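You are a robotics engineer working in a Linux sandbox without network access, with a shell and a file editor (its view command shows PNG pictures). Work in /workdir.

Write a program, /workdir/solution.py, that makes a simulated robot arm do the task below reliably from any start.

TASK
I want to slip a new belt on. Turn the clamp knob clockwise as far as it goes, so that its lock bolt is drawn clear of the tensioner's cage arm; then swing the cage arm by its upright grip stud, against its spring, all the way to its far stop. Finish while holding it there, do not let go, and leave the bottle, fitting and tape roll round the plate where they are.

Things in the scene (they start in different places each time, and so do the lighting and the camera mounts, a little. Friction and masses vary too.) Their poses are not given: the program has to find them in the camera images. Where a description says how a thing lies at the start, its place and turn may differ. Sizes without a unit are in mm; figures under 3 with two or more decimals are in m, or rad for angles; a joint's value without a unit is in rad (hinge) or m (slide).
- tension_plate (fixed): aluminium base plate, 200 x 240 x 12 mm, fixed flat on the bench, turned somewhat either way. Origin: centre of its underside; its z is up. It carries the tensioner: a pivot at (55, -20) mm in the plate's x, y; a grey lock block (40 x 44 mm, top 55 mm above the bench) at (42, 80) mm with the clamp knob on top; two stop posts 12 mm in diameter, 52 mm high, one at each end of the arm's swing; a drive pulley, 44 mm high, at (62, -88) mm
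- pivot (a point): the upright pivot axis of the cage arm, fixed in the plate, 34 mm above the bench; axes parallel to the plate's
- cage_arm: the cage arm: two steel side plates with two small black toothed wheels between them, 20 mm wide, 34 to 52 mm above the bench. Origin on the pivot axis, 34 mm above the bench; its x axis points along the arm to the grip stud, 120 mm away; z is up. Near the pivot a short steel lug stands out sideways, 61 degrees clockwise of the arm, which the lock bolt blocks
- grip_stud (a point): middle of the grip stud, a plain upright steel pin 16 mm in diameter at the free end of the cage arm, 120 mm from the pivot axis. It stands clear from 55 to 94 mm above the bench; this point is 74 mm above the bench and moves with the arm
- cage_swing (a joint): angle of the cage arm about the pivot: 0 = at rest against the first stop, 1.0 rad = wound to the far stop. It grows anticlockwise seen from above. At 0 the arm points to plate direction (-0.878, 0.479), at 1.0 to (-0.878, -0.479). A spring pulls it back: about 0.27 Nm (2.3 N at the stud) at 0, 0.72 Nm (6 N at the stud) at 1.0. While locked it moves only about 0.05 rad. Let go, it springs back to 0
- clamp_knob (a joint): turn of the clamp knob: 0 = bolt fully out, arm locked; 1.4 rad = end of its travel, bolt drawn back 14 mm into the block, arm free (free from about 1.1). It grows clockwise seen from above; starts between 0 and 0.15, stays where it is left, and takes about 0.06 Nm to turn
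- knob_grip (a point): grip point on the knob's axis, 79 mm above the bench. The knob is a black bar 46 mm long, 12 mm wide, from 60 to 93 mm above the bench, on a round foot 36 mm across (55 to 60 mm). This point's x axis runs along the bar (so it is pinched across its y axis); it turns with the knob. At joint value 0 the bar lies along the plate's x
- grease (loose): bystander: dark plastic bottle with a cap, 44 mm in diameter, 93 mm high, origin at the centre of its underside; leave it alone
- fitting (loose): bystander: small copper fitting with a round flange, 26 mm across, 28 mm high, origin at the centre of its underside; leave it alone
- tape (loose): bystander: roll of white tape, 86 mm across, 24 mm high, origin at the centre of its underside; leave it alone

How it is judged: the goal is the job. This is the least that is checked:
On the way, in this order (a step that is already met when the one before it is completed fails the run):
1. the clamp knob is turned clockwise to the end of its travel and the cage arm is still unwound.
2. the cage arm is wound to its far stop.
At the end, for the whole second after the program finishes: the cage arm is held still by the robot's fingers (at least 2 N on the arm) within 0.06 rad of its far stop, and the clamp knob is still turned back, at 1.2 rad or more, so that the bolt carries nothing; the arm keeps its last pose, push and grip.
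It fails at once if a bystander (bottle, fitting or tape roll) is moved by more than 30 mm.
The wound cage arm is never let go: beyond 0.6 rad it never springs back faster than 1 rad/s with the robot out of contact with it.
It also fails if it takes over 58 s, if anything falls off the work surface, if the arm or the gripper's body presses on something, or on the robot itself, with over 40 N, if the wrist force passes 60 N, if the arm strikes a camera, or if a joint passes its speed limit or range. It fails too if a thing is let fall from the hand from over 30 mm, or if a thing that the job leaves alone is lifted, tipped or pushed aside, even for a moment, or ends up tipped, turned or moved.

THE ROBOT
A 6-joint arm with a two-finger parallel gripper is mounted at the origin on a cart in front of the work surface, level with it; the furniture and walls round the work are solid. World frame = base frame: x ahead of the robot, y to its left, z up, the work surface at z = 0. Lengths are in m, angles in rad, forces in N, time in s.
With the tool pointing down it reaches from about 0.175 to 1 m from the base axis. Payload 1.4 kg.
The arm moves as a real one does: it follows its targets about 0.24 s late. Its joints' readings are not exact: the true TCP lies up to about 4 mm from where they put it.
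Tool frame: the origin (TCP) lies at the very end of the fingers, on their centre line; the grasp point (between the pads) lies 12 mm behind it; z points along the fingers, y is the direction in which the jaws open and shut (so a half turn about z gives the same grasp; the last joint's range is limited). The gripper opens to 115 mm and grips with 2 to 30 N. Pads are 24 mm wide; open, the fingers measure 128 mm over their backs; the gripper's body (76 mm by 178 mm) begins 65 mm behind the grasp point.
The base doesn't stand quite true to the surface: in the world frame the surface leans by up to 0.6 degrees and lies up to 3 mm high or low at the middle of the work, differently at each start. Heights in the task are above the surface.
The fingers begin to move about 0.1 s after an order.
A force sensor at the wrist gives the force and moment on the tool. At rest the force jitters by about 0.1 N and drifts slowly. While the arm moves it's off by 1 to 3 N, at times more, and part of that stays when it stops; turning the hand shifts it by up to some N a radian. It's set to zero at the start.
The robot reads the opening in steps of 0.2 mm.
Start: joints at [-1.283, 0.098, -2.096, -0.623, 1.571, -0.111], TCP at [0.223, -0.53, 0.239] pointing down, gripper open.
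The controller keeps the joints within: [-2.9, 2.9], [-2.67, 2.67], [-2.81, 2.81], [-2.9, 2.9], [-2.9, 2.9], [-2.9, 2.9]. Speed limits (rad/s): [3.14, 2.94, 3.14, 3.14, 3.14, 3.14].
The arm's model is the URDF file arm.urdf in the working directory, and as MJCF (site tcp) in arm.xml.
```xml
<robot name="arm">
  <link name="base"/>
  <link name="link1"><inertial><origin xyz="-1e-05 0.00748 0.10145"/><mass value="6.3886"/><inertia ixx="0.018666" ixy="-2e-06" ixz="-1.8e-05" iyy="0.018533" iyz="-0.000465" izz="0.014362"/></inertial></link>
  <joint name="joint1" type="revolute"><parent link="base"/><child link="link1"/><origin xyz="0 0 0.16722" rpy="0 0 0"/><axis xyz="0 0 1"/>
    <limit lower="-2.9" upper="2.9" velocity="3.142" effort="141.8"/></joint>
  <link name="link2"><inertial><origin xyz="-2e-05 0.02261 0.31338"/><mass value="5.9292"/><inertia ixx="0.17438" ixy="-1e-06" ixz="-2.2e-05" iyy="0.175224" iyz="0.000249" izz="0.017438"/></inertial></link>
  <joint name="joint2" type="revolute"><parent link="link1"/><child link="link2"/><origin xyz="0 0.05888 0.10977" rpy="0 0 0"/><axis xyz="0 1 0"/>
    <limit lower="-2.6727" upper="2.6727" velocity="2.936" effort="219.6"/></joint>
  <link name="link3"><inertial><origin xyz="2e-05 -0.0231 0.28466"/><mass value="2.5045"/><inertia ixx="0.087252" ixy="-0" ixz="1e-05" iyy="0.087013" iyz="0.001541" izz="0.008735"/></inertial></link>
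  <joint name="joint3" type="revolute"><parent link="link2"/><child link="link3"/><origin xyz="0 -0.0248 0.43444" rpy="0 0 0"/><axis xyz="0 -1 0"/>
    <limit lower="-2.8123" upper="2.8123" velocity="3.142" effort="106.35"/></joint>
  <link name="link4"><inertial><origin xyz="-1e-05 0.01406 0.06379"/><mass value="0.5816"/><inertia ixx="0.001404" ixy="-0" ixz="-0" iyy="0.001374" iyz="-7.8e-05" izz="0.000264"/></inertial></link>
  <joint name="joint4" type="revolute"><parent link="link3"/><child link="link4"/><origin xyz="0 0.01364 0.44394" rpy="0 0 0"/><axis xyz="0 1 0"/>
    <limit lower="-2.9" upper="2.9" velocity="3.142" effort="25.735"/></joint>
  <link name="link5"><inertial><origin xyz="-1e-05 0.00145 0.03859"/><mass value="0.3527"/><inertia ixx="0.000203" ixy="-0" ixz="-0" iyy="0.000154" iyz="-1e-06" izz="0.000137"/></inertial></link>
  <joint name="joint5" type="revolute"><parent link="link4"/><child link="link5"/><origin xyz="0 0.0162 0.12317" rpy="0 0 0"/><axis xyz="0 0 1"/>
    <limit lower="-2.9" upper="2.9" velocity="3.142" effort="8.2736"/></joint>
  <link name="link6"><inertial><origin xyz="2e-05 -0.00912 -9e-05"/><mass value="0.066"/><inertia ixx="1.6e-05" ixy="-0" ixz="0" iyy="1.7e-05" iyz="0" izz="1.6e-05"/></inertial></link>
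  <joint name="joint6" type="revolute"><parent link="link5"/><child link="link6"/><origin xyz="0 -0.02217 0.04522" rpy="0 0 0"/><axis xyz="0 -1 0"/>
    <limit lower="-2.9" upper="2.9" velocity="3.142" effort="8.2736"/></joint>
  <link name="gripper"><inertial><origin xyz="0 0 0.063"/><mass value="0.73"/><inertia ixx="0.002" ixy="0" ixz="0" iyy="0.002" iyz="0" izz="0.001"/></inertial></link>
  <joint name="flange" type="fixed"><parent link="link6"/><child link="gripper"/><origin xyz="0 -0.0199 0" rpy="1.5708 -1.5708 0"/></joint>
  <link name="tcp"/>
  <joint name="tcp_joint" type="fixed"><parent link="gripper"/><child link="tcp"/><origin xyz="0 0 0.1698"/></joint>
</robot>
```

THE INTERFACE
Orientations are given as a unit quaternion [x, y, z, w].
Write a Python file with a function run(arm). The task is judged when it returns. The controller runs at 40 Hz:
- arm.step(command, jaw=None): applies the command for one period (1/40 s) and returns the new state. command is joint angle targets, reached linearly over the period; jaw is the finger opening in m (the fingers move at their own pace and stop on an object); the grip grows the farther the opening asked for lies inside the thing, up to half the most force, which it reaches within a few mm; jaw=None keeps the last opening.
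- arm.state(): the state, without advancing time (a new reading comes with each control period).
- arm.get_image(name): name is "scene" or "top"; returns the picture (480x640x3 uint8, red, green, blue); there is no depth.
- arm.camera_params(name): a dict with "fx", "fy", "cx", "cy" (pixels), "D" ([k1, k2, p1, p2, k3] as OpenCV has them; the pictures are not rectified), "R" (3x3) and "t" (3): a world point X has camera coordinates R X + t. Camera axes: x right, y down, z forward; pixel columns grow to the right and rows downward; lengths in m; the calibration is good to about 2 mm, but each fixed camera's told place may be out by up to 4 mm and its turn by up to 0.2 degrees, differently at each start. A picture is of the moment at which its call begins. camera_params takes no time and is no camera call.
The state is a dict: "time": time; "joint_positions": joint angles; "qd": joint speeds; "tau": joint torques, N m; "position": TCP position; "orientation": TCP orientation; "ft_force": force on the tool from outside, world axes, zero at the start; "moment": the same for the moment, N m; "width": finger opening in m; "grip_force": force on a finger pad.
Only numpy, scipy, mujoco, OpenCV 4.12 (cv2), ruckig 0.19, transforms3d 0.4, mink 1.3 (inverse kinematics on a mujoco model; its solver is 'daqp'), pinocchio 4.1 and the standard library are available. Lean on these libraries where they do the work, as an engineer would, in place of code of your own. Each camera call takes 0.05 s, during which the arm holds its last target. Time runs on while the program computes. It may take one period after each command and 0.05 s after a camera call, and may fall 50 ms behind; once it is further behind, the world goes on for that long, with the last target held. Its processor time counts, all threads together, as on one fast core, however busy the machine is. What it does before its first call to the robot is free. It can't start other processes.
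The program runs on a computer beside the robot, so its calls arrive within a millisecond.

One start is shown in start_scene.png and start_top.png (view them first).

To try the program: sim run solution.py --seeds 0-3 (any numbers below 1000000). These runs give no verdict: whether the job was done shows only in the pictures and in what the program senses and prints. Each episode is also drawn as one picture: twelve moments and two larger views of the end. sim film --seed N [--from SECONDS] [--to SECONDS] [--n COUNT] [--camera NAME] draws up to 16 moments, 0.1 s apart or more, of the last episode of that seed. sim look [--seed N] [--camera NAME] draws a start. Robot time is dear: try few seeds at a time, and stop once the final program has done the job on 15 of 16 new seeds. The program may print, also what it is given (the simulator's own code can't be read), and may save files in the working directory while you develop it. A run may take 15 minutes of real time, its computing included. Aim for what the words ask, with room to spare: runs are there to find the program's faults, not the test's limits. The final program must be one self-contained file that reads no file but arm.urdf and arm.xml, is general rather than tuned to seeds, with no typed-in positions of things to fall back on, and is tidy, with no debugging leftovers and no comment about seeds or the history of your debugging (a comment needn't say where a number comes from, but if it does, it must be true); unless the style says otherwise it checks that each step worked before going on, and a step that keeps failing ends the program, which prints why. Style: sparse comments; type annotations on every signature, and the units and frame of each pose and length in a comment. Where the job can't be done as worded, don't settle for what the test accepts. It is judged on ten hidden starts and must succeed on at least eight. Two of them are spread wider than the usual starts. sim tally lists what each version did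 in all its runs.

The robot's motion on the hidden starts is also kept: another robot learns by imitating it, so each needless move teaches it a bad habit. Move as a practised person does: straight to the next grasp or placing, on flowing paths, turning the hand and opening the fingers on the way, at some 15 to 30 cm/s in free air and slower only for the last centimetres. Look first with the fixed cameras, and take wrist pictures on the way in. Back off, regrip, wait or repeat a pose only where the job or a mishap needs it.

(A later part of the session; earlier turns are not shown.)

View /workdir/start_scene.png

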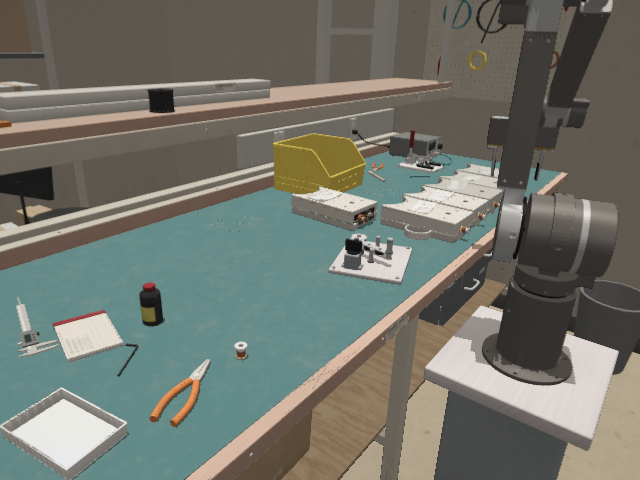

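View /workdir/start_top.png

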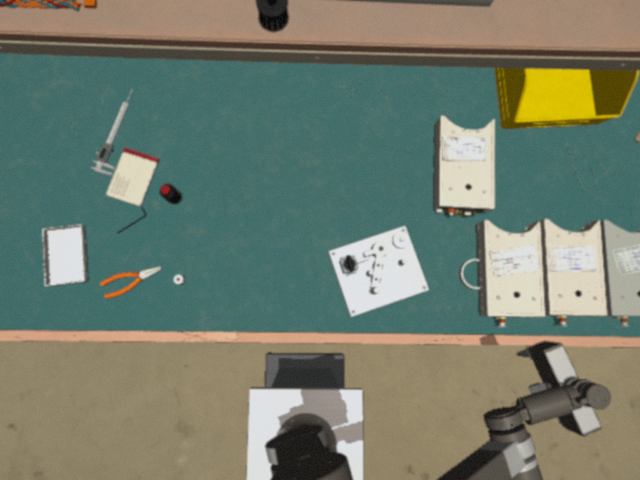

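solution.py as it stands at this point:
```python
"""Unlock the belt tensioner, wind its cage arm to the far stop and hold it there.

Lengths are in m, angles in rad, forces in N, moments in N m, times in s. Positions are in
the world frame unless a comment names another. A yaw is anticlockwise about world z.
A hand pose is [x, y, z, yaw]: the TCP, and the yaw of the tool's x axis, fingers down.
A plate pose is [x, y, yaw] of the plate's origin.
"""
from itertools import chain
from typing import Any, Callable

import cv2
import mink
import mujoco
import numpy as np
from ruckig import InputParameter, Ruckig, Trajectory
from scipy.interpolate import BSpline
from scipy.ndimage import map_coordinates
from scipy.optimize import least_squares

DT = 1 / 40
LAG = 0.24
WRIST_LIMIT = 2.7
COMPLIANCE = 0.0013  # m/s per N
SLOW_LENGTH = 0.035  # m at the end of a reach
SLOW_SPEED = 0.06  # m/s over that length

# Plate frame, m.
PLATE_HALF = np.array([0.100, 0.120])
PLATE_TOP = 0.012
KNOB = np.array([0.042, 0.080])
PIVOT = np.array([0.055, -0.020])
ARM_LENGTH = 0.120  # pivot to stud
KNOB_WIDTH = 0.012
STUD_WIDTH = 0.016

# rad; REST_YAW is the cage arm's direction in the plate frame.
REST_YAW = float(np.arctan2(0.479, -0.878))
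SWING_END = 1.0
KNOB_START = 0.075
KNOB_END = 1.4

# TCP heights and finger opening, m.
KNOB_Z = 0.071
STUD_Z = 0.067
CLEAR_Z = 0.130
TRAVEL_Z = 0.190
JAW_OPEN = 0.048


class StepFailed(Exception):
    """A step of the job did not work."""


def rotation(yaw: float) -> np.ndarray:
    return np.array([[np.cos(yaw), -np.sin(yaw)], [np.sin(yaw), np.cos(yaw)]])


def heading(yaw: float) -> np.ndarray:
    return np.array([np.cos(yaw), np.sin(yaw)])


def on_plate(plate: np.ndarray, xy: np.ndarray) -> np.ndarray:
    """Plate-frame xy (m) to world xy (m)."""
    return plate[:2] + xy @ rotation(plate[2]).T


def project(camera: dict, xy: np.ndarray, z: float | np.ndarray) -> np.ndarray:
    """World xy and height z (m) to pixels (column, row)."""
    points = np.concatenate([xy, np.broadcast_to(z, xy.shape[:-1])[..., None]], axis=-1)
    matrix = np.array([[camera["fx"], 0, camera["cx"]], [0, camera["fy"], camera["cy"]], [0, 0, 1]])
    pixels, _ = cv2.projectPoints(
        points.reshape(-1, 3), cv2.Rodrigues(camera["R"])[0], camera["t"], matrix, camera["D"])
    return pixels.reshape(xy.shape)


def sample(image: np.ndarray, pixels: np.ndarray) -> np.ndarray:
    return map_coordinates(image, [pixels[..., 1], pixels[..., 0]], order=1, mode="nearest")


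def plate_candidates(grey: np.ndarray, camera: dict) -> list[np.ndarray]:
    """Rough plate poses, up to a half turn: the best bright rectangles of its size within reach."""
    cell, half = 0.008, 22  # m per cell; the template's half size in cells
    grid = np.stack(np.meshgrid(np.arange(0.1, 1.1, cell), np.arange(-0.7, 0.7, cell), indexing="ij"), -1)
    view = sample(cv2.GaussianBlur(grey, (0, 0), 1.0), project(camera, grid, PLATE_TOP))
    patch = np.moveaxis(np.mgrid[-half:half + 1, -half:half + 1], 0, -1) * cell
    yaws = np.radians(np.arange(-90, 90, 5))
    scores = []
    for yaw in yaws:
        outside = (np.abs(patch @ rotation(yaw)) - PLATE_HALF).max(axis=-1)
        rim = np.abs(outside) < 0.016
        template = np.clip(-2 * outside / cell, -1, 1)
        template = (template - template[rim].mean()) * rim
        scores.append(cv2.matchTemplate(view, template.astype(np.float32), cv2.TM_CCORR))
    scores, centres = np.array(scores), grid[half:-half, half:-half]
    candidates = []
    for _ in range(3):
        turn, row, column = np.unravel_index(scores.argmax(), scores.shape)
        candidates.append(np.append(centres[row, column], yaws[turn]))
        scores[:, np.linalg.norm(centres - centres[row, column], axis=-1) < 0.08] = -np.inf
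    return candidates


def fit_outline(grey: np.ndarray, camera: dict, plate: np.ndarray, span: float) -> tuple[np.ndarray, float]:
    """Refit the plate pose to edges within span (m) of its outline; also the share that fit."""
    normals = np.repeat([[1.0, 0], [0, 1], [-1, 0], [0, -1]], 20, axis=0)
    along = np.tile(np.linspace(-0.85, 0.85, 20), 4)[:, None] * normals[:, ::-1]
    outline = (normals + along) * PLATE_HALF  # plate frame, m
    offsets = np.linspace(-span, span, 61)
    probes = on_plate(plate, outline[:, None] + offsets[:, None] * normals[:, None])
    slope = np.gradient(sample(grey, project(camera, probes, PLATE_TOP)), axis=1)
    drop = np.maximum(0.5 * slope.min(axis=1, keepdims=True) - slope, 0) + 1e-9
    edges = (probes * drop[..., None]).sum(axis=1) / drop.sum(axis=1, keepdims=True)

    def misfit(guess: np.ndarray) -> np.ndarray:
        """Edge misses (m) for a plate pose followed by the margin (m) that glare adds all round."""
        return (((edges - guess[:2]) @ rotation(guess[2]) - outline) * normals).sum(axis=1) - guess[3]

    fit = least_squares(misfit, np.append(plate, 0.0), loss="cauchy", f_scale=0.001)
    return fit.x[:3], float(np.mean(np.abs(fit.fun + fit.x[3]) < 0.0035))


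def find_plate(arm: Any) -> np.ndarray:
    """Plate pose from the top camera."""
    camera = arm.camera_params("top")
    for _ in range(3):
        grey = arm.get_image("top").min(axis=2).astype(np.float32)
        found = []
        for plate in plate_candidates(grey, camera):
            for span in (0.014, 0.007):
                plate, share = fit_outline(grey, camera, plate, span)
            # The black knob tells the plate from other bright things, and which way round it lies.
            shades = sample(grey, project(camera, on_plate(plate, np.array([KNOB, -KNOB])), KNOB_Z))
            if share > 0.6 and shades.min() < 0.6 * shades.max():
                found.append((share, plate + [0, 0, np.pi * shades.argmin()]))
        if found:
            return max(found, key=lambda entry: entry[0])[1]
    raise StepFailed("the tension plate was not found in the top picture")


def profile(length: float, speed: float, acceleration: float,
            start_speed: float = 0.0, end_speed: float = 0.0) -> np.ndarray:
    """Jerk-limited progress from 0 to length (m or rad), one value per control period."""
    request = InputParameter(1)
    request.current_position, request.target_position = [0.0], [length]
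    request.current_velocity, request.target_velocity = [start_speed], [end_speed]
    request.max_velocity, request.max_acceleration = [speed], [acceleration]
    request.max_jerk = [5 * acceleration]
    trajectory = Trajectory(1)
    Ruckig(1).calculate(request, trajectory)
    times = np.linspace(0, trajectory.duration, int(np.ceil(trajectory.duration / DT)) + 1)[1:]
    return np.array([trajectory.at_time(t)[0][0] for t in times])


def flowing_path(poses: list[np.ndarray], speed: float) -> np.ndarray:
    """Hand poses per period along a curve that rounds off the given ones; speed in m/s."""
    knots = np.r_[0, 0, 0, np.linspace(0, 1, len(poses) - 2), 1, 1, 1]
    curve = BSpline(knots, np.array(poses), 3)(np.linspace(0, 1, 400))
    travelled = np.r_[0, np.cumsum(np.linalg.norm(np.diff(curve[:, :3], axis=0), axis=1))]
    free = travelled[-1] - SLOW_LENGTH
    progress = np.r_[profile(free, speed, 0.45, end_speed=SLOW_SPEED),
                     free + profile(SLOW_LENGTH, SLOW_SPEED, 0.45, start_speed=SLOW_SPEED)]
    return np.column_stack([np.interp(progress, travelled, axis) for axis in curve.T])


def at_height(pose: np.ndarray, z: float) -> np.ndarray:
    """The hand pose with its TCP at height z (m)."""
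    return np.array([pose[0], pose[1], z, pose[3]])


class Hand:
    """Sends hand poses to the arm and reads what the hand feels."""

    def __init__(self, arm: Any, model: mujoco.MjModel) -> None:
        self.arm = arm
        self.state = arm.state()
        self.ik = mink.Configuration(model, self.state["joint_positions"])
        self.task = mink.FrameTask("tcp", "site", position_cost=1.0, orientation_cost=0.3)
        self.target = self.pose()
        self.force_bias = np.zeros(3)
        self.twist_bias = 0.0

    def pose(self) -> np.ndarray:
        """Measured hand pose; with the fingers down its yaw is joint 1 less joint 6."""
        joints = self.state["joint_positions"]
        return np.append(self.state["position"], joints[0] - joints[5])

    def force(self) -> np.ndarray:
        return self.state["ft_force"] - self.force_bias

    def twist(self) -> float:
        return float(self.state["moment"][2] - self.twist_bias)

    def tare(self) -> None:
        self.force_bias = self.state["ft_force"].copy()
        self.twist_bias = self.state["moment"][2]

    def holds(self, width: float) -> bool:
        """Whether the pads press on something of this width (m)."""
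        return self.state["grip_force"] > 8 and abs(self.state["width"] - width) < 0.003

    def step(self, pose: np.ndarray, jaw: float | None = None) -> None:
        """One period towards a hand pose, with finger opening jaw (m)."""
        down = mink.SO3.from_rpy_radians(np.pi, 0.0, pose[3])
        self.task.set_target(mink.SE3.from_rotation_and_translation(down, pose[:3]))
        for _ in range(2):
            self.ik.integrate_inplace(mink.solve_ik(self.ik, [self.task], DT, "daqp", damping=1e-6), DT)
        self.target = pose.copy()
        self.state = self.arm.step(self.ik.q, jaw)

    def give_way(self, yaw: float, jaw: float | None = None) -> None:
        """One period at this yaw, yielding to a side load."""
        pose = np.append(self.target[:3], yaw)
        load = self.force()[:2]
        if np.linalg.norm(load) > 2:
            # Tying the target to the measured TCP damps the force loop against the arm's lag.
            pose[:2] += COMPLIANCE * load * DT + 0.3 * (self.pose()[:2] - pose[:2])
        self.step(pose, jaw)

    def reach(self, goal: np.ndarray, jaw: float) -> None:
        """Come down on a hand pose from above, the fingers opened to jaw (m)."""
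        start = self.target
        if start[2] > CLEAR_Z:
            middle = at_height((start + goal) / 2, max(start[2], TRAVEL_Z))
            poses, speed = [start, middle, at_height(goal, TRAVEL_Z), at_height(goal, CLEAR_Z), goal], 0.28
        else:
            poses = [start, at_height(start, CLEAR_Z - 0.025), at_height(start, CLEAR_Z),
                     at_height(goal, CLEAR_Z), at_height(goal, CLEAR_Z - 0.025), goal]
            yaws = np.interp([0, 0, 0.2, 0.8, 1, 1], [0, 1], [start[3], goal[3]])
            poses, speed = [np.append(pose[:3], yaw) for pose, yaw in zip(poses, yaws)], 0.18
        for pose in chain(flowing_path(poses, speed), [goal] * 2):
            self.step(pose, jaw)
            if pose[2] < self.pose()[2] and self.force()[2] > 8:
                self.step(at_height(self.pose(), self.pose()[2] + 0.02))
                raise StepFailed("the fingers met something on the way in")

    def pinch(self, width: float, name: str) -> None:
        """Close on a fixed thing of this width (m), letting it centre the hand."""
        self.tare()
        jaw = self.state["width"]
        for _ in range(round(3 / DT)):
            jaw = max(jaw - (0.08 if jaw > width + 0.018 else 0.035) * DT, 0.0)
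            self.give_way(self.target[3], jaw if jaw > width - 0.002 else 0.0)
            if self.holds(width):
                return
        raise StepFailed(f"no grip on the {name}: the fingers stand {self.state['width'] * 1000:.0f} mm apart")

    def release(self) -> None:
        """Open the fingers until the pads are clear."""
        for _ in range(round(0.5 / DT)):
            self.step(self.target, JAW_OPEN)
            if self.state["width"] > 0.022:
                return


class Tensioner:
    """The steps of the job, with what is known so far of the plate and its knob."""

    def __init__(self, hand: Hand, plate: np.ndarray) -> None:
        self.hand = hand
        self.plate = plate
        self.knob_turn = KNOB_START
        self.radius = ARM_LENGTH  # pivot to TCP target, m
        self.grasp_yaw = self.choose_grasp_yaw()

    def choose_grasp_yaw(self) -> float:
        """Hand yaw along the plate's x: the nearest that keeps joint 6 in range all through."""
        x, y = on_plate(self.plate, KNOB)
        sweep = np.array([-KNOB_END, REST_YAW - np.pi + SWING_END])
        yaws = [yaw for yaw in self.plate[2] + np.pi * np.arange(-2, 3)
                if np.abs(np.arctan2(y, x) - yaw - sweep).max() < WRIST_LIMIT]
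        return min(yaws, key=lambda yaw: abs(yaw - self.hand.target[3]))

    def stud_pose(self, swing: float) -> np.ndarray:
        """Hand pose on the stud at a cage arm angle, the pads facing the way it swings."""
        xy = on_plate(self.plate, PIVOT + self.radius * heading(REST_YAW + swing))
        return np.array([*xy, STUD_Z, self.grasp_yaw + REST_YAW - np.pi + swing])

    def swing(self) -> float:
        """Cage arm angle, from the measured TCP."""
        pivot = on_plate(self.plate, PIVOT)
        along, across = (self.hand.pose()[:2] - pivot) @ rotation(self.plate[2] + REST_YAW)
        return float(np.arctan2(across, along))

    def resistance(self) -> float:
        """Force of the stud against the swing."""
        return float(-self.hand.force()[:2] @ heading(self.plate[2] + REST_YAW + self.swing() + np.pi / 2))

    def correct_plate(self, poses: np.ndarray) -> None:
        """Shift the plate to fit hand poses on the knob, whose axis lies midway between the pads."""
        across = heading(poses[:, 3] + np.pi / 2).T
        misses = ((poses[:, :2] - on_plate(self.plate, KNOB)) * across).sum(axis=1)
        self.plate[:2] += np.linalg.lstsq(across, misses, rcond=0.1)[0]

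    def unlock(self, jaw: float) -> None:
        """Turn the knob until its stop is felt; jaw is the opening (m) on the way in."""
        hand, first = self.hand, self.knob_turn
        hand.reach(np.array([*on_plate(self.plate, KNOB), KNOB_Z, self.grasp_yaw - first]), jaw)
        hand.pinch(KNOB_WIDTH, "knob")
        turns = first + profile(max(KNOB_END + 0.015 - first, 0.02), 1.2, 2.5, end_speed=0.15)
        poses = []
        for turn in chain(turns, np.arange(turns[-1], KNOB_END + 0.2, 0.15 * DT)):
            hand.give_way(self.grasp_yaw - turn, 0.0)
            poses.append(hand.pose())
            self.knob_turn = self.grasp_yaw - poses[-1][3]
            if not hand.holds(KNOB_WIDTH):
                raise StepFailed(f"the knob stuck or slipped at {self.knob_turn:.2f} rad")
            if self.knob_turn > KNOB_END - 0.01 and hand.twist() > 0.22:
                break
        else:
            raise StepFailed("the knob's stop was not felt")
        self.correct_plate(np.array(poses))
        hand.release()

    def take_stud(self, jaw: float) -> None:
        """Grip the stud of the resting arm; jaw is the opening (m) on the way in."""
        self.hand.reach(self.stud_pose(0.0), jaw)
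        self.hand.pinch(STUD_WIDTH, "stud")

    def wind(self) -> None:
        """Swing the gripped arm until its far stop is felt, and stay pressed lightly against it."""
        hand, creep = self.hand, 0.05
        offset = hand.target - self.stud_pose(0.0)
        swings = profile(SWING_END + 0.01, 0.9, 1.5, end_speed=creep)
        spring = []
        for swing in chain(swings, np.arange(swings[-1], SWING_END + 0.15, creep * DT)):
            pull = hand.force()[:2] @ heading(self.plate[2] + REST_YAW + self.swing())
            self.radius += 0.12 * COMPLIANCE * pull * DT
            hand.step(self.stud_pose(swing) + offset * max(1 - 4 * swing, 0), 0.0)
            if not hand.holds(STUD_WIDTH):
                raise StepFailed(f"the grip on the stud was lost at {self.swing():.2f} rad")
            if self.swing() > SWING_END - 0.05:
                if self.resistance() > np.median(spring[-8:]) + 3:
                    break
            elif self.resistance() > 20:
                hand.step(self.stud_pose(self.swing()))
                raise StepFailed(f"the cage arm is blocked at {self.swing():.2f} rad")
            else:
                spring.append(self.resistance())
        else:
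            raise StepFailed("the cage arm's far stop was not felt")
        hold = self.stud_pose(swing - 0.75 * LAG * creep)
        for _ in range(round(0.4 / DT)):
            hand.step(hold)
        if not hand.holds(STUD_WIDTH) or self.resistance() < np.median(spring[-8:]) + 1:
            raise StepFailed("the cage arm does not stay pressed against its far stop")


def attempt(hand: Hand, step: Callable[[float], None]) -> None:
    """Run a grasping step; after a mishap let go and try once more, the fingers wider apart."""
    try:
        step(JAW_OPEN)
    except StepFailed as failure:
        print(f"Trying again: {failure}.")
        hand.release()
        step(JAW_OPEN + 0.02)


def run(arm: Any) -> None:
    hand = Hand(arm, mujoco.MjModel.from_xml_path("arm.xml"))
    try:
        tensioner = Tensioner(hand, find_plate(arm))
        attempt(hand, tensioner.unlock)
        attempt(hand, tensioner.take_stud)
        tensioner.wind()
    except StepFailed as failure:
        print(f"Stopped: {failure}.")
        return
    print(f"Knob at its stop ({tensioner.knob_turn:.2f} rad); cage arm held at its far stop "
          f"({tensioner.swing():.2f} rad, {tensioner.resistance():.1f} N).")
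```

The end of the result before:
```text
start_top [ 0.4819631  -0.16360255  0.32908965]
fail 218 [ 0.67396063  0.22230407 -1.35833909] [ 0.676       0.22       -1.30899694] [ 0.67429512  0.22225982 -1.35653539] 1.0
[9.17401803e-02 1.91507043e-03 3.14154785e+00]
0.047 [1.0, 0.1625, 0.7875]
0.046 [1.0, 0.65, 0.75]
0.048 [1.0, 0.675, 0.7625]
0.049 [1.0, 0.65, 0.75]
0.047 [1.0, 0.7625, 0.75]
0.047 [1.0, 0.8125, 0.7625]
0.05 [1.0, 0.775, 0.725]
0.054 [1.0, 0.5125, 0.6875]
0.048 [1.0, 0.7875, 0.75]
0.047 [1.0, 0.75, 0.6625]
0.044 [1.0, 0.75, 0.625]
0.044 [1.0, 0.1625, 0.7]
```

```bash
cd /workdir; python - <<'E'
s=open('solution.py').read()
def rep(a,b):
    global s
    assert s.count(a)==1,a
    s=s.replace(a,b)
rep("        found = []\n","        darkest = cv2.erode(grey, np.ones((5, 5), np.uint8))\n        found = []\n")
rep("shades = sample(grey,","shades = sample(darkest,")
rep("share > 0.6 and shades.min() < 0.6 *","share > 0.7 and shades.min() < 0.5 *")
open('solution.py','w').write(s)
E
sed -i 's/range(240)/range(600)/' tv2.py; cat >> tv2.py <<'E'
for img,cam in D:
    g=cv2.erode(img.min(axis=2).astype(np.float32),np.ones((5,5))); p=S.find_plate(A(img,cam)); print(S.sample(g,S.project(cam,S.on_plate(p,np.array([S.KNOB,-S.KNOB])),.071)).round(),end='')
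E
OMP_NUM_THREADS=1 python tv2.py | grep -v '^0.0'
cat solution.py tail.py inj.py > dbg2.py; sed -i 's/off={5757.*/off=[0,.024]/' dbg2.py; sim run dbg2.py --seeds 2 | grep -v drawn
```

```text
[1 0] [229. 228. 220. 205. 173. 137. 101.  84.  76.]
[0 1] [239. 236. 230. 214. 181. 140. 104.  86.  78.]
[-1  0] [236. 236. 229. 211. 180. 141. 106.  78.  79.]
[ 0 -1] [233. 232. 221. 203. 172. 131.  98.  78.  77.]
start_top [ 0.4819631  -0.16360255  0.32908965]
[0.00067001 0.000461   0.00511512]
[ 19. 232.][ 18. 191.][ 12. 217.][ 43. 226.][ 13. 222.][ 19. 218.][ 38. 195.][ 15. 209.][ 15. 223.][ 17. 228.][ 48. 239.][ 11. 206.]
seed 2: stopped at 4.12 s: the force at the wrist passed 60 N (4.12 s)
  peaks (forces smoothed over 0.04 s; joint_speed as a share of its limit): {'wrist_N': 66.51, 'joint_speed': 0.2}
  printed:
    Trying again: the fingers met something on the way in.
1 run
```

```bash
cd /workdir; sed -i 's/^JAW_OPEN = 0.048/JAW_OPEN = 0.054/' solution.py
cp solution.py dbg3.py; cat >> dbg3.py <<'E'
_r=Hand.reach; N=[0]
def reach(self,goal,jaw):
    N[0]+=1
    if N[0] in (1,3): goal=goal+[0,0,.04,0]
    _r(self,goal,jaw)
Hand.reach=reach
E
sim run dbg3.py --seeds 6 | grep -v drawn; sim run solution.py --seeds 100-107| grep -v -e drawn -e printed
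```

```text
seed 6: ran (24.37 s)
  peaks (forces smoothed over 0.04 s; joint_speed as a share of its limit): {'wrist_N': 17.86, 'joint_speed': 0.37}
  printed:
    Trying again: no grip on the knob: the fingers stand 1 mm apart.
    Trying again: no grip on the stud: the fingers stand 1 mm apart.
    Knob at its stop (1.41 rad); cage arm held at its far stop (1.01 rad, 8.9 N).
1 run
seed 100: ran (15.07 s)
  peaks (forces smoothed over 0.04 s; joint_speed as a share of its limit): {'wrist_N': 16.7, 'joint_speed': 0.38}
    Knob at its stop (1.40 rad); cage arm held at its far stop (1.01 rad, 8.7 N).
seed 101: ran (14.12 s)
  peaks (forces smoothed over 0.04 s; joint_speed as a share of its limit): {'wrist_N': 13.17, 'joint_speed': 0.4}
    Knob at its stop (1.41 rad); cage arm held at its far stop (1.01 rad, 9.9 N).
seed 102: ran (14.8 s)
  peaks (forces smoothed over 0.04 s; joint_speed as a share of its limit): {'wrist_N': 24.59, 'joint_speed': 0.37}
    Knob at its stop (1.41 rad); cage arm held at its far stop (1.01 rad, 8.3 N).
seed 103: ran (14.2 s)
  peaks (forces smoothed over 0.04 s; joint_speed as a share of its limit): {'wrist_N': 15.96, 'joint_speed': 0.43}
    Knob at its stop (1.41 rad); cage arm held at its far stop (1.01 rad, 10.0 N).
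seed 104: ran (14.6 s)
  peaks (forces smoothed over 0.04 s; joint_speed as a share of its limit): {'wrist_N': 30.78, 'joint_speed': 0.37}
    Knob at its stop (1.41 rad); cage arm held at its far stop (1.01 rad, 10.0 N).
seed 105: ran (15.22 s)
  peaks (forces smoothed over 0.04 s; joint_speed as a share of its limit): {'wrist_N': 25.51, 'joint_speed': 0.39}
    Knob at its stop (1.41 rad); cage arm held at its far stop (1.01 rad, 8.8 N).
seed 106: ran (14.25 s)
  peaks (forces smoothed over 0.04 s; joint_speed as a share of its limit): {'wrist_N': 17.38, 'joint_speed': 0.39}
    Knob at its stop (1.40 rad); cage arm held at its far stop (1.01 rad, 9.1 N).
seed 107: ran (14.75 s)
  peaks (forces smoothed over 0.04 s; joint_speed as a share of its limit): {'wrist_N': 16.1, 'joint_speed': 0.41}
    Knob at its stop (1.41 rad); cage arm held at its far stop (1.01 rad, 10.3 N).
8 run
```

```bash
cd /workdir; sim run solution.py --seeds 108-115| grep -v -e printed; sim film --seed 104 --from 4 --to 14.5 --n 16 --camera scene
```

```text
seed 108: ran (14.47 s)
  peaks (forces smoothed over 0.04 s; joint_speed as a share of its limit): {'wrist_N': 12.39, 'joint_speed': 0.42}
    Knob at its stop (1.40 rad); cage arm held at its far stop (1.01 rad, 9.8 N).
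seed 109: ran (14.75 s)
  peaks (forces smoothed over 0.04 s; joint_speed as a share of its limit): {'wrist_N': 22.21, 'joint_speed': 0.37}
    Knob at its stop (1.41 rad); cage arm held at its far stop (1.00 rad, 9.9 N).
seed 110: ran (14.65 s)
  peaks (forces smoothed over 0.04 s; joint_speed as a share of its limit): {'wrist_N': 14.01, 'joint_speed': 0.42}
    Knob at its stop (1.41 rad); cage arm held at its far stop (1.01 rad, 10.7 N).
seed 111: ran (14.52 s)
  peaks (forces smoothed over 0.04 s; joint_speed as a share of its limit): {'wrist_N': 19.65, 'joint_speed': 0.43}
    Knob at its stop (1.40 rad); cage arm held at its far stop (1.02 rad, 11.3 N).
seed 112: ran (14.42 s)
  peaks (forces smoothed over 0.04 s; joint_speed as a share of its limit): {'wrist_N': 15.95, 'joint_speed': 0.37}
    Knob at its stop (1.41 rad); cage arm held at its far stop (1.01 rad, 8.8 N).
seed 113: ran (14.17 s)
  peaks (forces smoothed over 0.04 s; joint_speed as a share of its limit): {'wrist_N': 15.39, 'joint_speed': 0.47}
    Knob at its stop (1.41 rad); cage arm held at its far stop (1.01 rad, 11.8 N).
seed 114: ran (14.42 s)
  peaks (forces smoothed over 0.04 s; joint_speed as a share of its limit): {'wrist_N': 15.31, 'joint_speed': 0.41}
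    Knob at its stop (1.41 rad); cage arm held at its far stop (1.01 rad, 10.5 N).
seed 115: ran (14.8 s)
  peaks (forces smoothed over 0.04 s; joint_speed as a share of its limit): {'wrist_N': 16.97, 'joint_speed': 0.42}
    Knob at its stop (1.41 rad); cage arm held at its far stop (1.01 rad, 9.4 N).
seed 108 drawn, picture: /workdir/pics/film_48_108.png
seed 109 drawn, picture: /workdir/pics/film_48_109.png
seed 110 drawn, picture: /workdir/pics/film_48_110.png
seed 111 drawn, picture: /workdir/pics/film_48_111.png
seed 112 drawn, picture: /workdir/pics/film_48_112.png
seed 113 drawn, picture: /workdir/pics/film_48_113.png
seed 114 drawn, picture: /workdir/pics/film_48_114.png
seed 115 drawn, picture: /workdir/pics/film_48_115.png
8 run
picture: /workdir/pics/part_0_104.png
```

View /workdir/pics/part_0_104.png

```bash
cd /workdir; python - <<'E'
import cv2,glob,numpy as np
T=[]
for s in range(100,116):
    im=cv2.imread(sorted(glob.glob(f'pics/film_*_{s}.png'))[-1]); T.append(cv2.resize(im[790:990,140:460],None,fx=1.5,fy=1.5,interpolation=cv2.INTER_CUBIC))
cv2.imwrite('pics/ends.png',np.vstack([np.hstack(T[r*4:r*4+4]) for r in range(4)]))
E
cat solution.py; sim tally solution.py
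```

View /workdir/pics/ends.png

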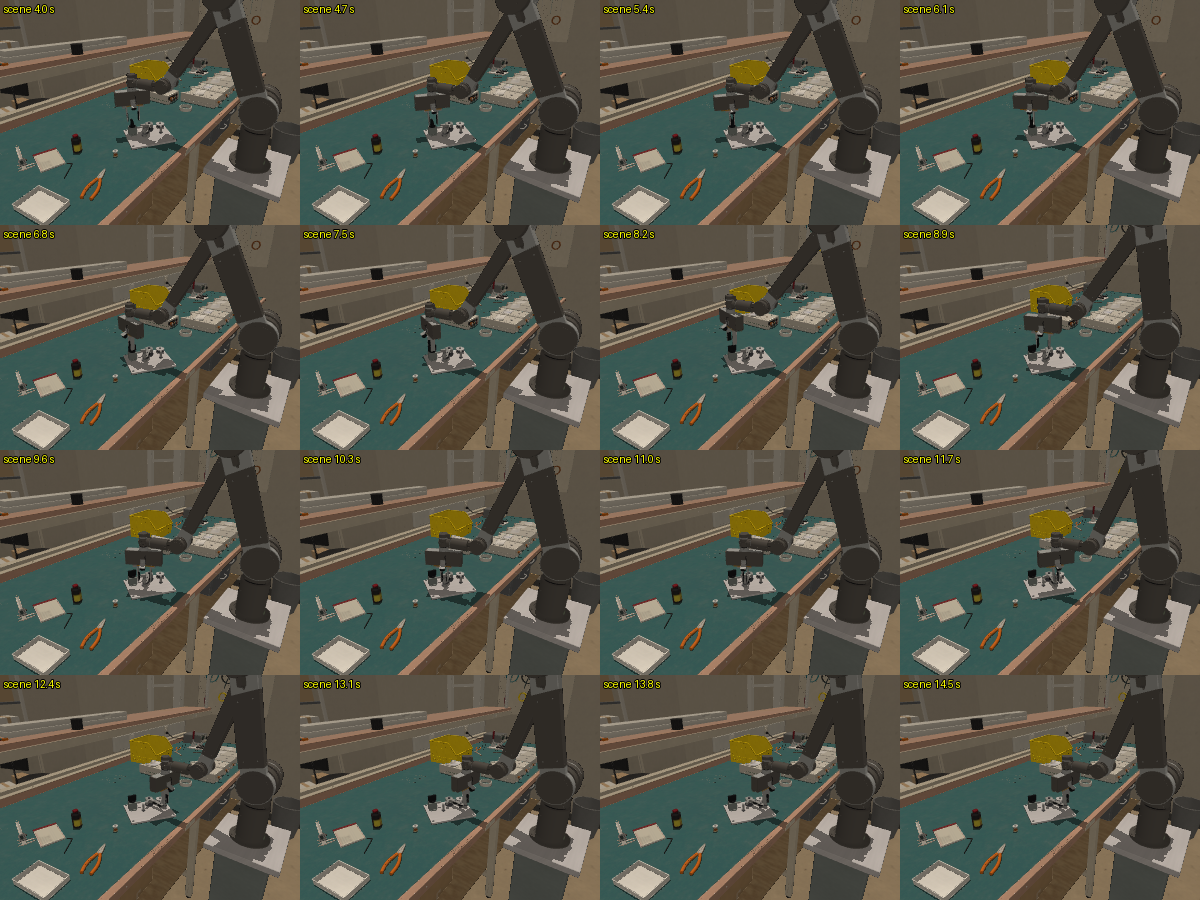

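```text
"""Unlock the belt tensioner, wind its cage arm to the far stop and hold it there.

Lengths are in m, angles in rad, forces in N, moments in N m, times in s. Positions are in
the world frame unless a comment names another. A yaw is anticlockwise about world z.
A hand pose is [x, y, z, yaw]: the TCP, and the yaw of the tool's x axis, fingers down.
A plate pose is [x, y, yaw] of the plate's origin.
"""
from itertools import chain
from typing import Any, Callable

import cv2
import mink
import mujoco
import numpy as np
from ruckig import InputParameter, Ruckig, Trajectory
from scipy.interpolate import BSpline
from scipy.ndimage import map_coordinates
from scipy.optimize import least_squares

DT = 1 / 40
LAG = 0.24
WRIST_LIMIT = 2.7
COMPLIANCE = 0.0013  # m/s per N
SLOW_LENGTH = 0.035  # m at the end of a reach
SLOW_SPEED = 0.06  # m/s over that length

# Plate frame, m.
PLATE_HALF = np.array([0.100, 0.120])
PLATE_TOP = 0.012
KNOB = np.array([0.042, 0.080])
PIVOT = np.array([0.055, -0.020])
ARM_LENGTH = 0.120  # pivot to stud
KNOB_WIDTH = 0.012
STUD_WIDTH = 0.016

# rad; REST_YAW is the cage arm's direction in the plate frame.
REST_YAW = float(np.arctan2(0.479, -0.878))
SWING_END = 1.0
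KNOB_START = 0.075
KNOB_END = 1.4

# TCP heights and finger opening, m.
KNOB_Z = 0.071
STUD_Z = 0.067
CLEAR_Z = 0.130
TRAVEL_Z = 0.190
JAW_OPEN = 0.054


class StepFailed(Exception):
    """A step of the job did not work."""


def rotation(yaw: float) -> np.ndarray:
    return np.array([[np.cos(yaw), -np.sin(yaw)], [np.sin(yaw), np.cos(yaw)]])


def heading(yaw: float) -> np.ndarray:
    return np.array([np.cos(yaw), np.sin(yaw)])


def on_plate(plate: np.ndarray, xy: np.ndarray) -> np.ndarray:
    """Plate-frame xy (m) to world xy (m)."""
    return plate[:2] + xy @ rotation(plate[2]).T


def project(camera: dict, xy: np.ndarray, z: float | np.ndarray) -> np.ndarray:
    """World xy and height z (m) to pixels (column, row)."""
    points = np.concatenate([xy, np.broadcast_to(z, xy.shape[:-1])[..., None]], axis=-1)
    matrix = np.array([[camera["fx"], 0, camera["cx"]], [0, camera["fy"], camera["cy"]], [0, 0, 1]])
    pixels, _ = cv2.projectPoints(
        points.reshape(-1, 3), cv2.Rodrigues(camera["R"])[0], camera["t"], matrix, camera["D"])
    return pixels.reshape(xy.shape)


def sample(image: np.ndarray, pixels: np.ndarray) -> np.ndarray:
    return map_coordinates(image, [pixels[..., 1], pixels[..., 0]], order=1, mode="nearest")


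def plate_candidates(grey: np.ndarray, camera: dict) -> list[np.ndarray]:
    """Rough plate poses, up to a half turn: the best bright rectangles of its size within reach."""
    cell, half = 0.008, 22  # m per cell; the template's half size in cells
    grid = np.stack(np.meshgrid(np.arange(0.1, 1.1, cell), np.arange(-0.7, 0.7, cell), indexing="ij"), -1)
    view = sample(cv2.GaussianBlur(grey, (0, 0), 1.0), project(camera, grid, PLATE_TOP))
    patch = np.moveaxis(np.mgrid[-half:half + 1, -half:half + 1], 0, -1) * cell
    yaws = np.radians(np.arange(-90, 90, 5))
    scores = []
    for yaw in yaws:
        outside = (np.abs(patch @ rotation(yaw)) - PLATE_HALF).max(axis=-1)
        rim = np.abs(outside) < 0.016
        template = np.clip(-2 * outside / cell, -1, 1)
        template = (template - template[rim].mean()) * rim
        scores.append(cv2.matchTemplate(view, template.astype(np.float32), cv2.TM_CCORR))
    scores, centres = np.array(scores), grid[half:-half, half:-half]
    candidates = []
    for _ in range(3):
        turn, row, column = np.unravel_index(scores.argmax(), scores.shape)
        candidates.append(np.append(centres[row, column], yaws[turn]))
        scores[:, np.linalg.norm(centres - centres[row, column], axis=-1) < 0.08] = -np.inf
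    return candidates


def fit_outline(grey: np.ndarray, camera: dict, plate: np.ndarray, span: float) -> tuple[np.ndarray, float]:
    """Refit the plate pose to edges within span (m) of its outline; also the share that fit."""
    normals = np.repeat([[1.0, 0], [0, 1], [-1, 0], [0, -1]], 20, axis=0)
    along = np.tile(np.linspace(-0.85, 0.85, 20), 4)[:, None] * normals[:, ::-1]
    outline = (normals + along) * PLATE_HALF  # plate frame, m
    offsets = np.linspace(-span, span, 61)
    probes = on_plate(plate, outline[:, None] + offsets[:, None] * normals[:, None])
    slope = np.gradient(sample(grey, project(camera, probes, PLATE_TOP)), axis=1)
    drop = np.maximum(0.5 * slope.min(axis=1, keepdims=True) - slope, 0) + 1e-9
    edges = (probes * drop[..., None]).sum(axis=1) / drop.sum(axis=1, keepdims=True)

    def misfit(guess: np.ndarray) -> np.ndarray:
        """Edge misses (m) for a plate pose followed by the margin (m) that glare adds all round."""
        return (((edges - guess[:2]) @ rotation(guess[2]) - outline) * normals).sum(axis=1) - guess[3]

    fit = least_squares(misfit, np.append(plate, 0.0), loss="cauchy", f_scale=0.001)
    return fit.x[:3], float(np.mean(np.abs(fit.fun + fit.x[3]) < 0.0035))


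def find_plate(arm: Any) -> np.ndarray:
    """Plate pose from the top camera."""
    camera = arm.camera_params("top")
    for _ in range(3):
        grey = arm.get_image("top").min(axis=2).astype(np.float32)
        darkest = cv2.erode(grey, np.ones((5, 5), np.uint8))
        found = []
        for plate in plate_candidates(grey, camera):
            for span in (0.014, 0.007):
                plate, share = fit_outline(grey, camera, plate, span)
            # The black knob tells the plate from other bright things, and which way round it lies.
            shades = sample(darkest, project(camera, on_plate(plate, np.array([KNOB, -KNOB])), KNOB_Z))
            if share > 0.7 and shades.min() < 0.5 * shades.max():
                found.append((share, plate + [0, 0, np.pi * shades.argmin()]))
        if found:
            return max(found, key=lambda entry: entry[0])[1]
    raise StepFailed("the tension plate was not found in the top picture")


def profile(length: float, speed: float, acceleration: float,
            start_speed: float = 0.0, end_speed: float = 0.0) -> np.ndarray:
    """Jerk-limited progress from 0 to length (m or rad), one value per control period."""
    request = InputParameter(1)
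    request.current_position, request.target_position = [0.0], [length]
    request.current_velocity, request.target_velocity = [start_speed], [end_speed]
    request.max_velocity, request.max_acceleration = [speed], [acceleration]
    request.max_jerk = [5 * acceleration]
    trajectory = Trajectory(1)
    Ruckig(1).calculate(request, trajectory)
    times = np.linspace(0, trajectory.duration, int(np.ceil(trajectory.duration / DT)) + 1)[1:]
    return np.array([trajectory.at_time(t)[0][0] for t in times])


def flowing_path(poses: list[np.ndarray], speed: float) -> np.ndarray:
    """Hand poses per period along a curve that rounds off the given ones; speed in m/s."""
    knots = np.r_[0, 0, 0, np.linspace(0, 1, len(poses) - 2), 1, 1, 1]
    curve = BSpline(knots, np.array(poses), 3)(np.linspace(0, 1, 400))
    travelled = np.r_[0, np.cumsum(np.linalg.norm(np.diff(curve[:, :3], axis=0), axis=1))]
    free = travelled[-1] - SLOW_LENGTH
    progress = np.r_[profile(free, speed, 0.45, end_speed=SLOW_SPEED),
                     free + profile(SLOW_LENGTH, SLOW_SPEED, 0.45, start_speed=SLOW_SPEED)]
    return np.column_stack([np.interp(progress, travelled, axis) for axis in curve.T])


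def at_height(pose: np.ndarray, z: float) -> np.ndarray:
    """The hand pose with its TCP at height z (m)."""
    return np.array([pose[0], pose[1], z, pose[3]])


class Hand:
    """Sends hand poses to the arm and reads what the hand feels."""

    def __init__(self, arm: Any, model: mujoco.MjModel) -> None:
        self.arm = arm
        self.state = arm.state()
        self.ik = mink.Configuration(model, self.state["joint_positions"])
        self.task = mink.FrameTask("tcp", "site", position_cost=1.0, orientation_cost=0.3)
        self.target = self.pose()
        self.force_bias = np.zeros(3)
        self.twist_bias = 0.0

    def pose(self) -> np.ndarray:
        """Measured hand pose; with the fingers down its yaw is joint 1 less joint 6."""
        joints = self.state["joint_positions"]
        return np.append(self.state["position"], joints[0] - joints[5])

    def force(self) -> np.ndarray:
        return self.state["ft_force"] - self.force_bias

    def twist(self) -> float:
        return float(self.state["moment"][2] - self.twist_bias)

    def tare(self) -> None:
        self.force_bias = self.state["ft_force"].copy()
        self.twist_bias = self.state["moment"][2]

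    def holds(self, width: float) -> bool:
        """Whether the pads press on something of this width (m)."""
        return self.state["grip_force"] > 8 and abs(self.state["width"] - width) < 0.003

    def step(self, pose: np.ndarray, jaw: float | None = None) -> None:
        """One period towards a hand pose, with finger opening jaw (m)."""
        down = mink.SO3.from_rpy_radians(np.pi, 0.0, pose[3])
        self.task.set_target(mink.SE3.from_rotation_and_translation(down, pose[:3]))
        for _ in range(2):
            self.ik.integrate_inplace(mink.solve_ik(self.ik, [self.task], DT, "daqp", damping=1e-6), DT)
        self.target = pose.copy()
        self.state = self.arm.step(self.ik.q, jaw)

    def give_way(self, yaw: float, jaw: float | None = None) -> None:
        """One period at this yaw, yielding to a side load."""
        pose = np.append(self.target[:3], yaw)
        load = self.force()[:2]
        if np.linalg.norm(load) > 2:
            # Tying the target to the measured TCP damps the force loop against the arm's lag.
            pose[:2] += COMPLIANCE * load * DT + 0.3 * (self.pose()[:2] - pose[:2])
        self.step(pose, jaw)

    def reach(self, goal: np.ndarray, jaw: float) -> None:
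        """Come down on a hand pose from above, the fingers opened to jaw (m)."""
        start = self.target
        if start[2] > CLEAR_Z:
            middle = at_height((start + goal) / 2, max(start[2], TRAVEL_Z))
            poses, speed = [start, middle, at_height(goal, TRAVEL_Z), at_height(goal, CLEAR_Z), goal], 0.28
        else:
            poses = [start, at_height(start, CLEAR_Z - 0.025), at_height(start, CLEAR_Z),
                     at_height(goal, CLEAR_Z), at_height(goal, CLEAR_Z - 0.025), goal]
            yaws = np.interp([0, 0, 0.2, 0.8, 1, 1], [0, 1], [start[3], goal[3]])
            poses, speed = [np.append(pose[:3], yaw) for pose, yaw in zip(poses, yaws)], 0.18
        for pose in chain(flowing_path(poses, speed), [goal] * 2):
            self.step(pose, jaw)
            if pose[2] < self.pose()[2] and self.force()[2] > 8:
                self.step(at_height(self.pose(), self.pose()[2] + 0.02))
                raise StepFailed("the fingers met something on the way in")

    def pinch(self, width: float, name: str) -> None:
        """Close on a fixed thing of this width (m), letting it centre the hand."""
        self.tare()
        jaw = self.state["width"]
        for _ in range(round(3 / DT)):
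            jaw = max(jaw - (0.08 if jaw > width + 0.018 else 0.035) * DT, 0.0)
            self.give_way(self.target[3], jaw if jaw > width - 0.002 else 0.0)
            if self.holds(width):
                return
        raise StepFailed(f"no grip on the {name}: the fingers stand {self.state['width'] * 1000:.0f} mm apart")

    def release(self) -> None:
        """Open the fingers until the pads are clear."""
        for _ in range(round(0.5 / DT)):
            self.step(self.target, JAW_OPEN)
            if self.state["width"] > 0.022:
                return


class Tensioner:
    """The steps of the job, with what is known so far of the plate and its knob."""

    def __init__(self, hand: Hand, plate: np.ndarray) -> None:
        self.hand = hand
        self.plate = plate
        self.knob_turn = KNOB_START
        self.radius = ARM_LENGTH  # pivot to TCP target, m
        self.grasp_yaw = self.choose_grasp_yaw()

    def choose_grasp_yaw(self) -> float:
        """Hand yaw along the plate's x: the nearest that keeps joint 6 in range all through."""
        x, y = on_plate(self.plate, KNOB)
        sweep = np.array([-KNOB_END, REST_YAW - np.pi + SWING_END])
        yaws = [yaw for yaw in self.plate[2] + np.pi * np.arange(-2, 3)
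                if np.abs(np.arctan2(y, x) - yaw - sweep).max() < WRIST_LIMIT]
        return min(yaws, key=lambda yaw: abs(yaw - self.hand.target[3]))

    def stud_pose(self, swing: float) -> np.ndarray:
        """Hand pose on the stud at a cage arm angle, the pads facing the way it swings."""
        xy = on_plate(self.plate, PIVOT + self.radius * heading(REST_YAW + swing))
        return np.array([*xy, STUD_Z, self.grasp_yaw + REST_YAW - np.pi + swing])

    def swing(self) -> float:
        """Cage arm angle, from the measured TCP."""
        pivot = on_plate(self.plate, PIVOT)
        along, across = (self.hand.pose()[:2] - pivot) @ rotation(self.plate[2] + REST_YAW)
        return float(np.arctan2(across, along))

    def resistance(self) -> float:
        """Force of the stud against the swing."""
        return float(-self.hand.force()[:2] @ heading(self.plate[2] + REST_YAW + self.swing() + np.pi / 2))

    def correct_plate(self, poses: np.ndarray) -> None:
        """Shift the plate to fit hand poses on the knob, whose axis lies midway between the pads."""
        across = heading(poses[:, 3] + np.pi / 2).T
        misses = ((poses[:, :2] - on_plate(self.plate, KNOB)) * across).sum(axis=1)
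        self.plate[:2] += np.linalg.lstsq(across, misses, rcond=0.1)[0]

    def unlock(self, jaw: float) -> None:
        """Turn the knob until its stop is felt; jaw is the opening (m) on the way in."""
        hand, first = self.hand, self.knob_turn
        hand.reach(np.array([*on_plate(self.plate, KNOB), KNOB_Z, self.grasp_yaw - first]), jaw)
        hand.pinch(KNOB_WIDTH, "knob")
        turns = first + profile(max(KNOB_END + 0.015 - first, 0.02), 1.2, 2.5, end_speed=0.15)
        poses = []
        for turn in chain(turns, np.arange(turns[-1], KNOB_END + 0.2, 0.15 * DT)):
            hand.give_way(self.grasp_yaw - turn, 0.0)
            poses.append(hand.pose())
            self.knob_turn = self.grasp_yaw - poses[-1][3]
            if not hand.holds(KNOB_WIDTH):
                raise StepFailed(f"the knob stuck or slipped at {self.knob_turn:.2f} rad")
            if self.knob_turn > KNOB_END - 0.01 and hand.twist() > 0.22:
                break
        else:
            raise StepFailed("the knob's stop was not felt")
        self.correct_plate(np.array(poses))
        hand.release()

    def take_stud(self, jaw: float) -> None:
        """Grip the stud of the resting arm; jaw is the opening (m) on the way in."""
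        self.hand.reach(self.stud_pose(0.0), jaw)
        self.hand.pinch(STUD_WIDTH, "stud")

    def wind(self) -> None:
        """Swing the gripped arm until its far stop is felt, and stay pressed lightly against it."""
        hand, creep = self.hand, 0.05
        offset = hand.target - self.stud_pose(0.0)
        swings = profile(SWING_END + 0.01, 0.9, 1.5, end_speed=creep)
        spring = []
        for swing in chain(swings, np.arange(swings[-1], SWING_END + 0.15, creep * DT)):
            pull = hand.force()[:2] @ heading(self.plate[2] + REST_YAW + self.swing())
            self.radius += 0.12 * COMPLIANCE * pull * DT
            hand.step(self.stud_pose(swing) + offset * max(1 - 4 * swing, 0), 0.0)
            if not hand.holds(STUD_WIDTH):
                raise StepFailed(f"the grip on the stud was lost at {self.swing():.2f} rad")
            if self.swing() > SWING_END - 0.05:
                if self.resistance() > np.median(spring[-8:]) + 3:
                    break
            elif self.resistance() > 20:
                hand.step(self.stud_pose(self.swing()))
                raise StepFailed(f"the cage arm is blocked at {self.swing():.2f} rad")
            else:
                spring.append(self.resistance())
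        else:
            raise StepFailed("the cage arm's far stop was not felt")
        hold = self.stud_pose(swing - 0.75 * LAG * creep)
        for _ in range(round(0.4 / DT)):
            hand.step(hold)
        if not hand.holds(STUD_WIDTH) or self.resistance() < np.median(spring[-8:]) + 1:
            raise StepFailed("the cage arm does not stay pressed against its far stop")


def attempt(hand: Hand, step: Callable[[float], None]) -> None:
    """Run a grasping step; after a mishap let go and try once more, the fingers wider apart."""
    try:
        step(JAW_OPEN)
    except StepFailed as failure:
        print(f"Trying again: {failure}.")
        hand.release()
        step(JAW_OPEN + 0.02)


def run(arm: Any) -> None:
    hand = Hand(arm, mujoco.MjModel.from_xml_path("arm.xml"))
    try:
        tensioner = Tensioner(hand, find_plate(arm))
        attempt(hand, tensioner.unlock)
        attempt(hand, tensioner.take_stud)
        tensioner.wind()
    except StepFailed as failure:
        print(f"Stopped: {failure}.")
        return
    print(f"Knob at its stop ({tensioner.knob_turn:.2f} rad); cage arm held at its far stop "
          f"({tensioner.swing():.2f} rad, {tensioner.resistance():.1f} N).")
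version 1, grab.py: 12 runs, on seeds 0-11; peak wrist force 0 N, highest fall 0 mm, largest shift of a thing to be left alone 0 mm
version 2, exp1.py: 3 runs, on seeds 0-2; peak wrist force 32 N, highest fall 0 mm, largest shift of a thing to be left alone 0 mm
version 3, dbg.py: 4 runs, on seeds 1-4; peak wrist force 27 N, highest fall 0 mm, largest shift of a thing to be left alone 0 mm
version 4, dbg.py: 5 runs, on seeds 1-5; peak wrist force 23 N, highest fall 0 mm, largest shift of a thing to be left alone 0 mm
version 5, dbg2.py: 3 runs, on seeds 0-2; peak wrist force 70 N, highest fall 0 mm, largest shift of a thing to be left alone 0 mm
version 6, dbg2.py: 3 runs, on seeds 0-2; peak wrist force 60 N, highest fall 0 mm, largest shift of a thing to be left alone 0 mm
version 7, dbg2.py: 1 runs, on seeds 2; peak wrist force 66 N, highest fall 0 mm, largest shift of a thing to be left alone 0 mm
version 8, dbg3.py: 1 runs, on seeds 6; peak wrist force 18 N, highest fall 0 mm, largest shift of a thing to be left alone 0 mm
version 9, solution.py as it stands: 16 runs, on seeds 100-115; peak wrist force 31 N, highest fall 0 mm, largest shift of a thing to be left alone 0 mm
```

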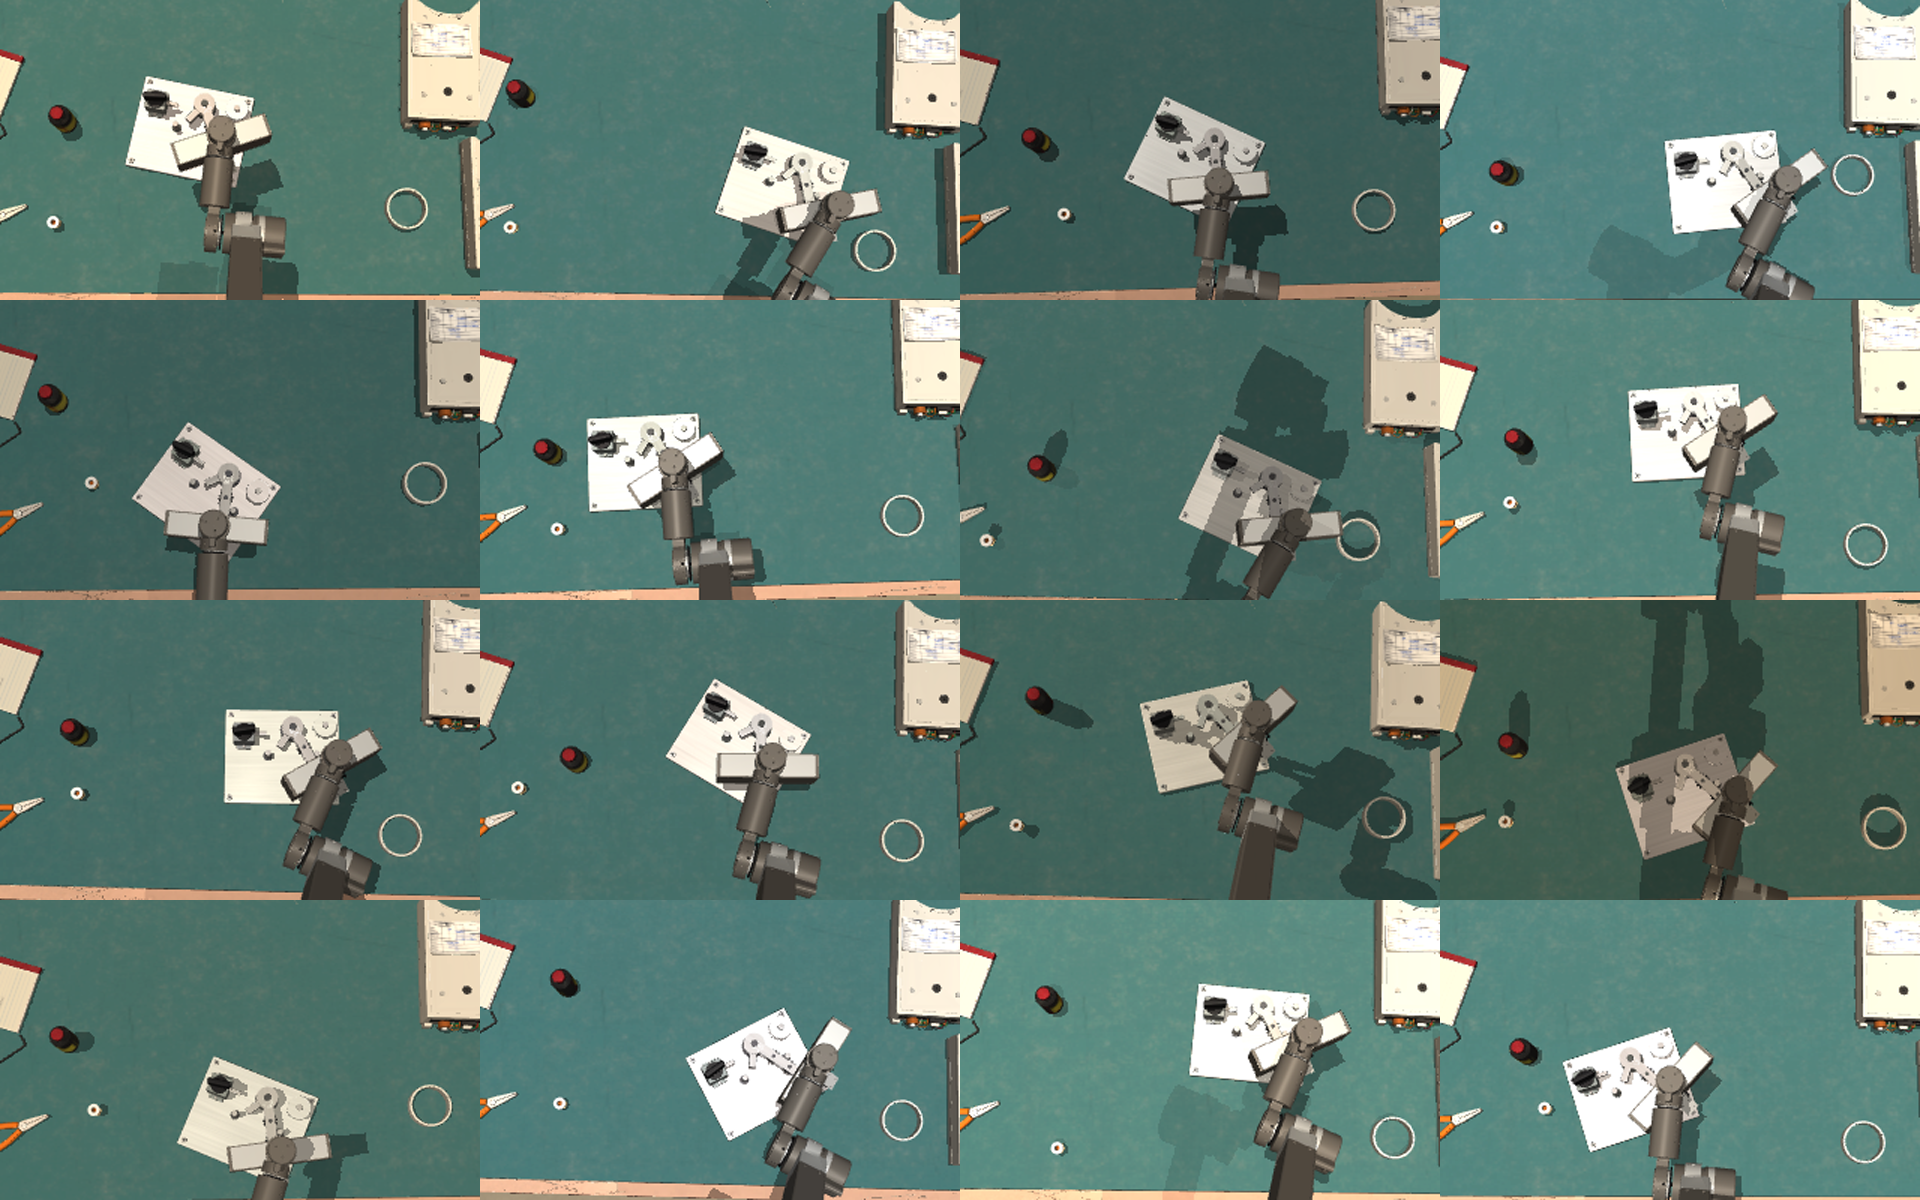

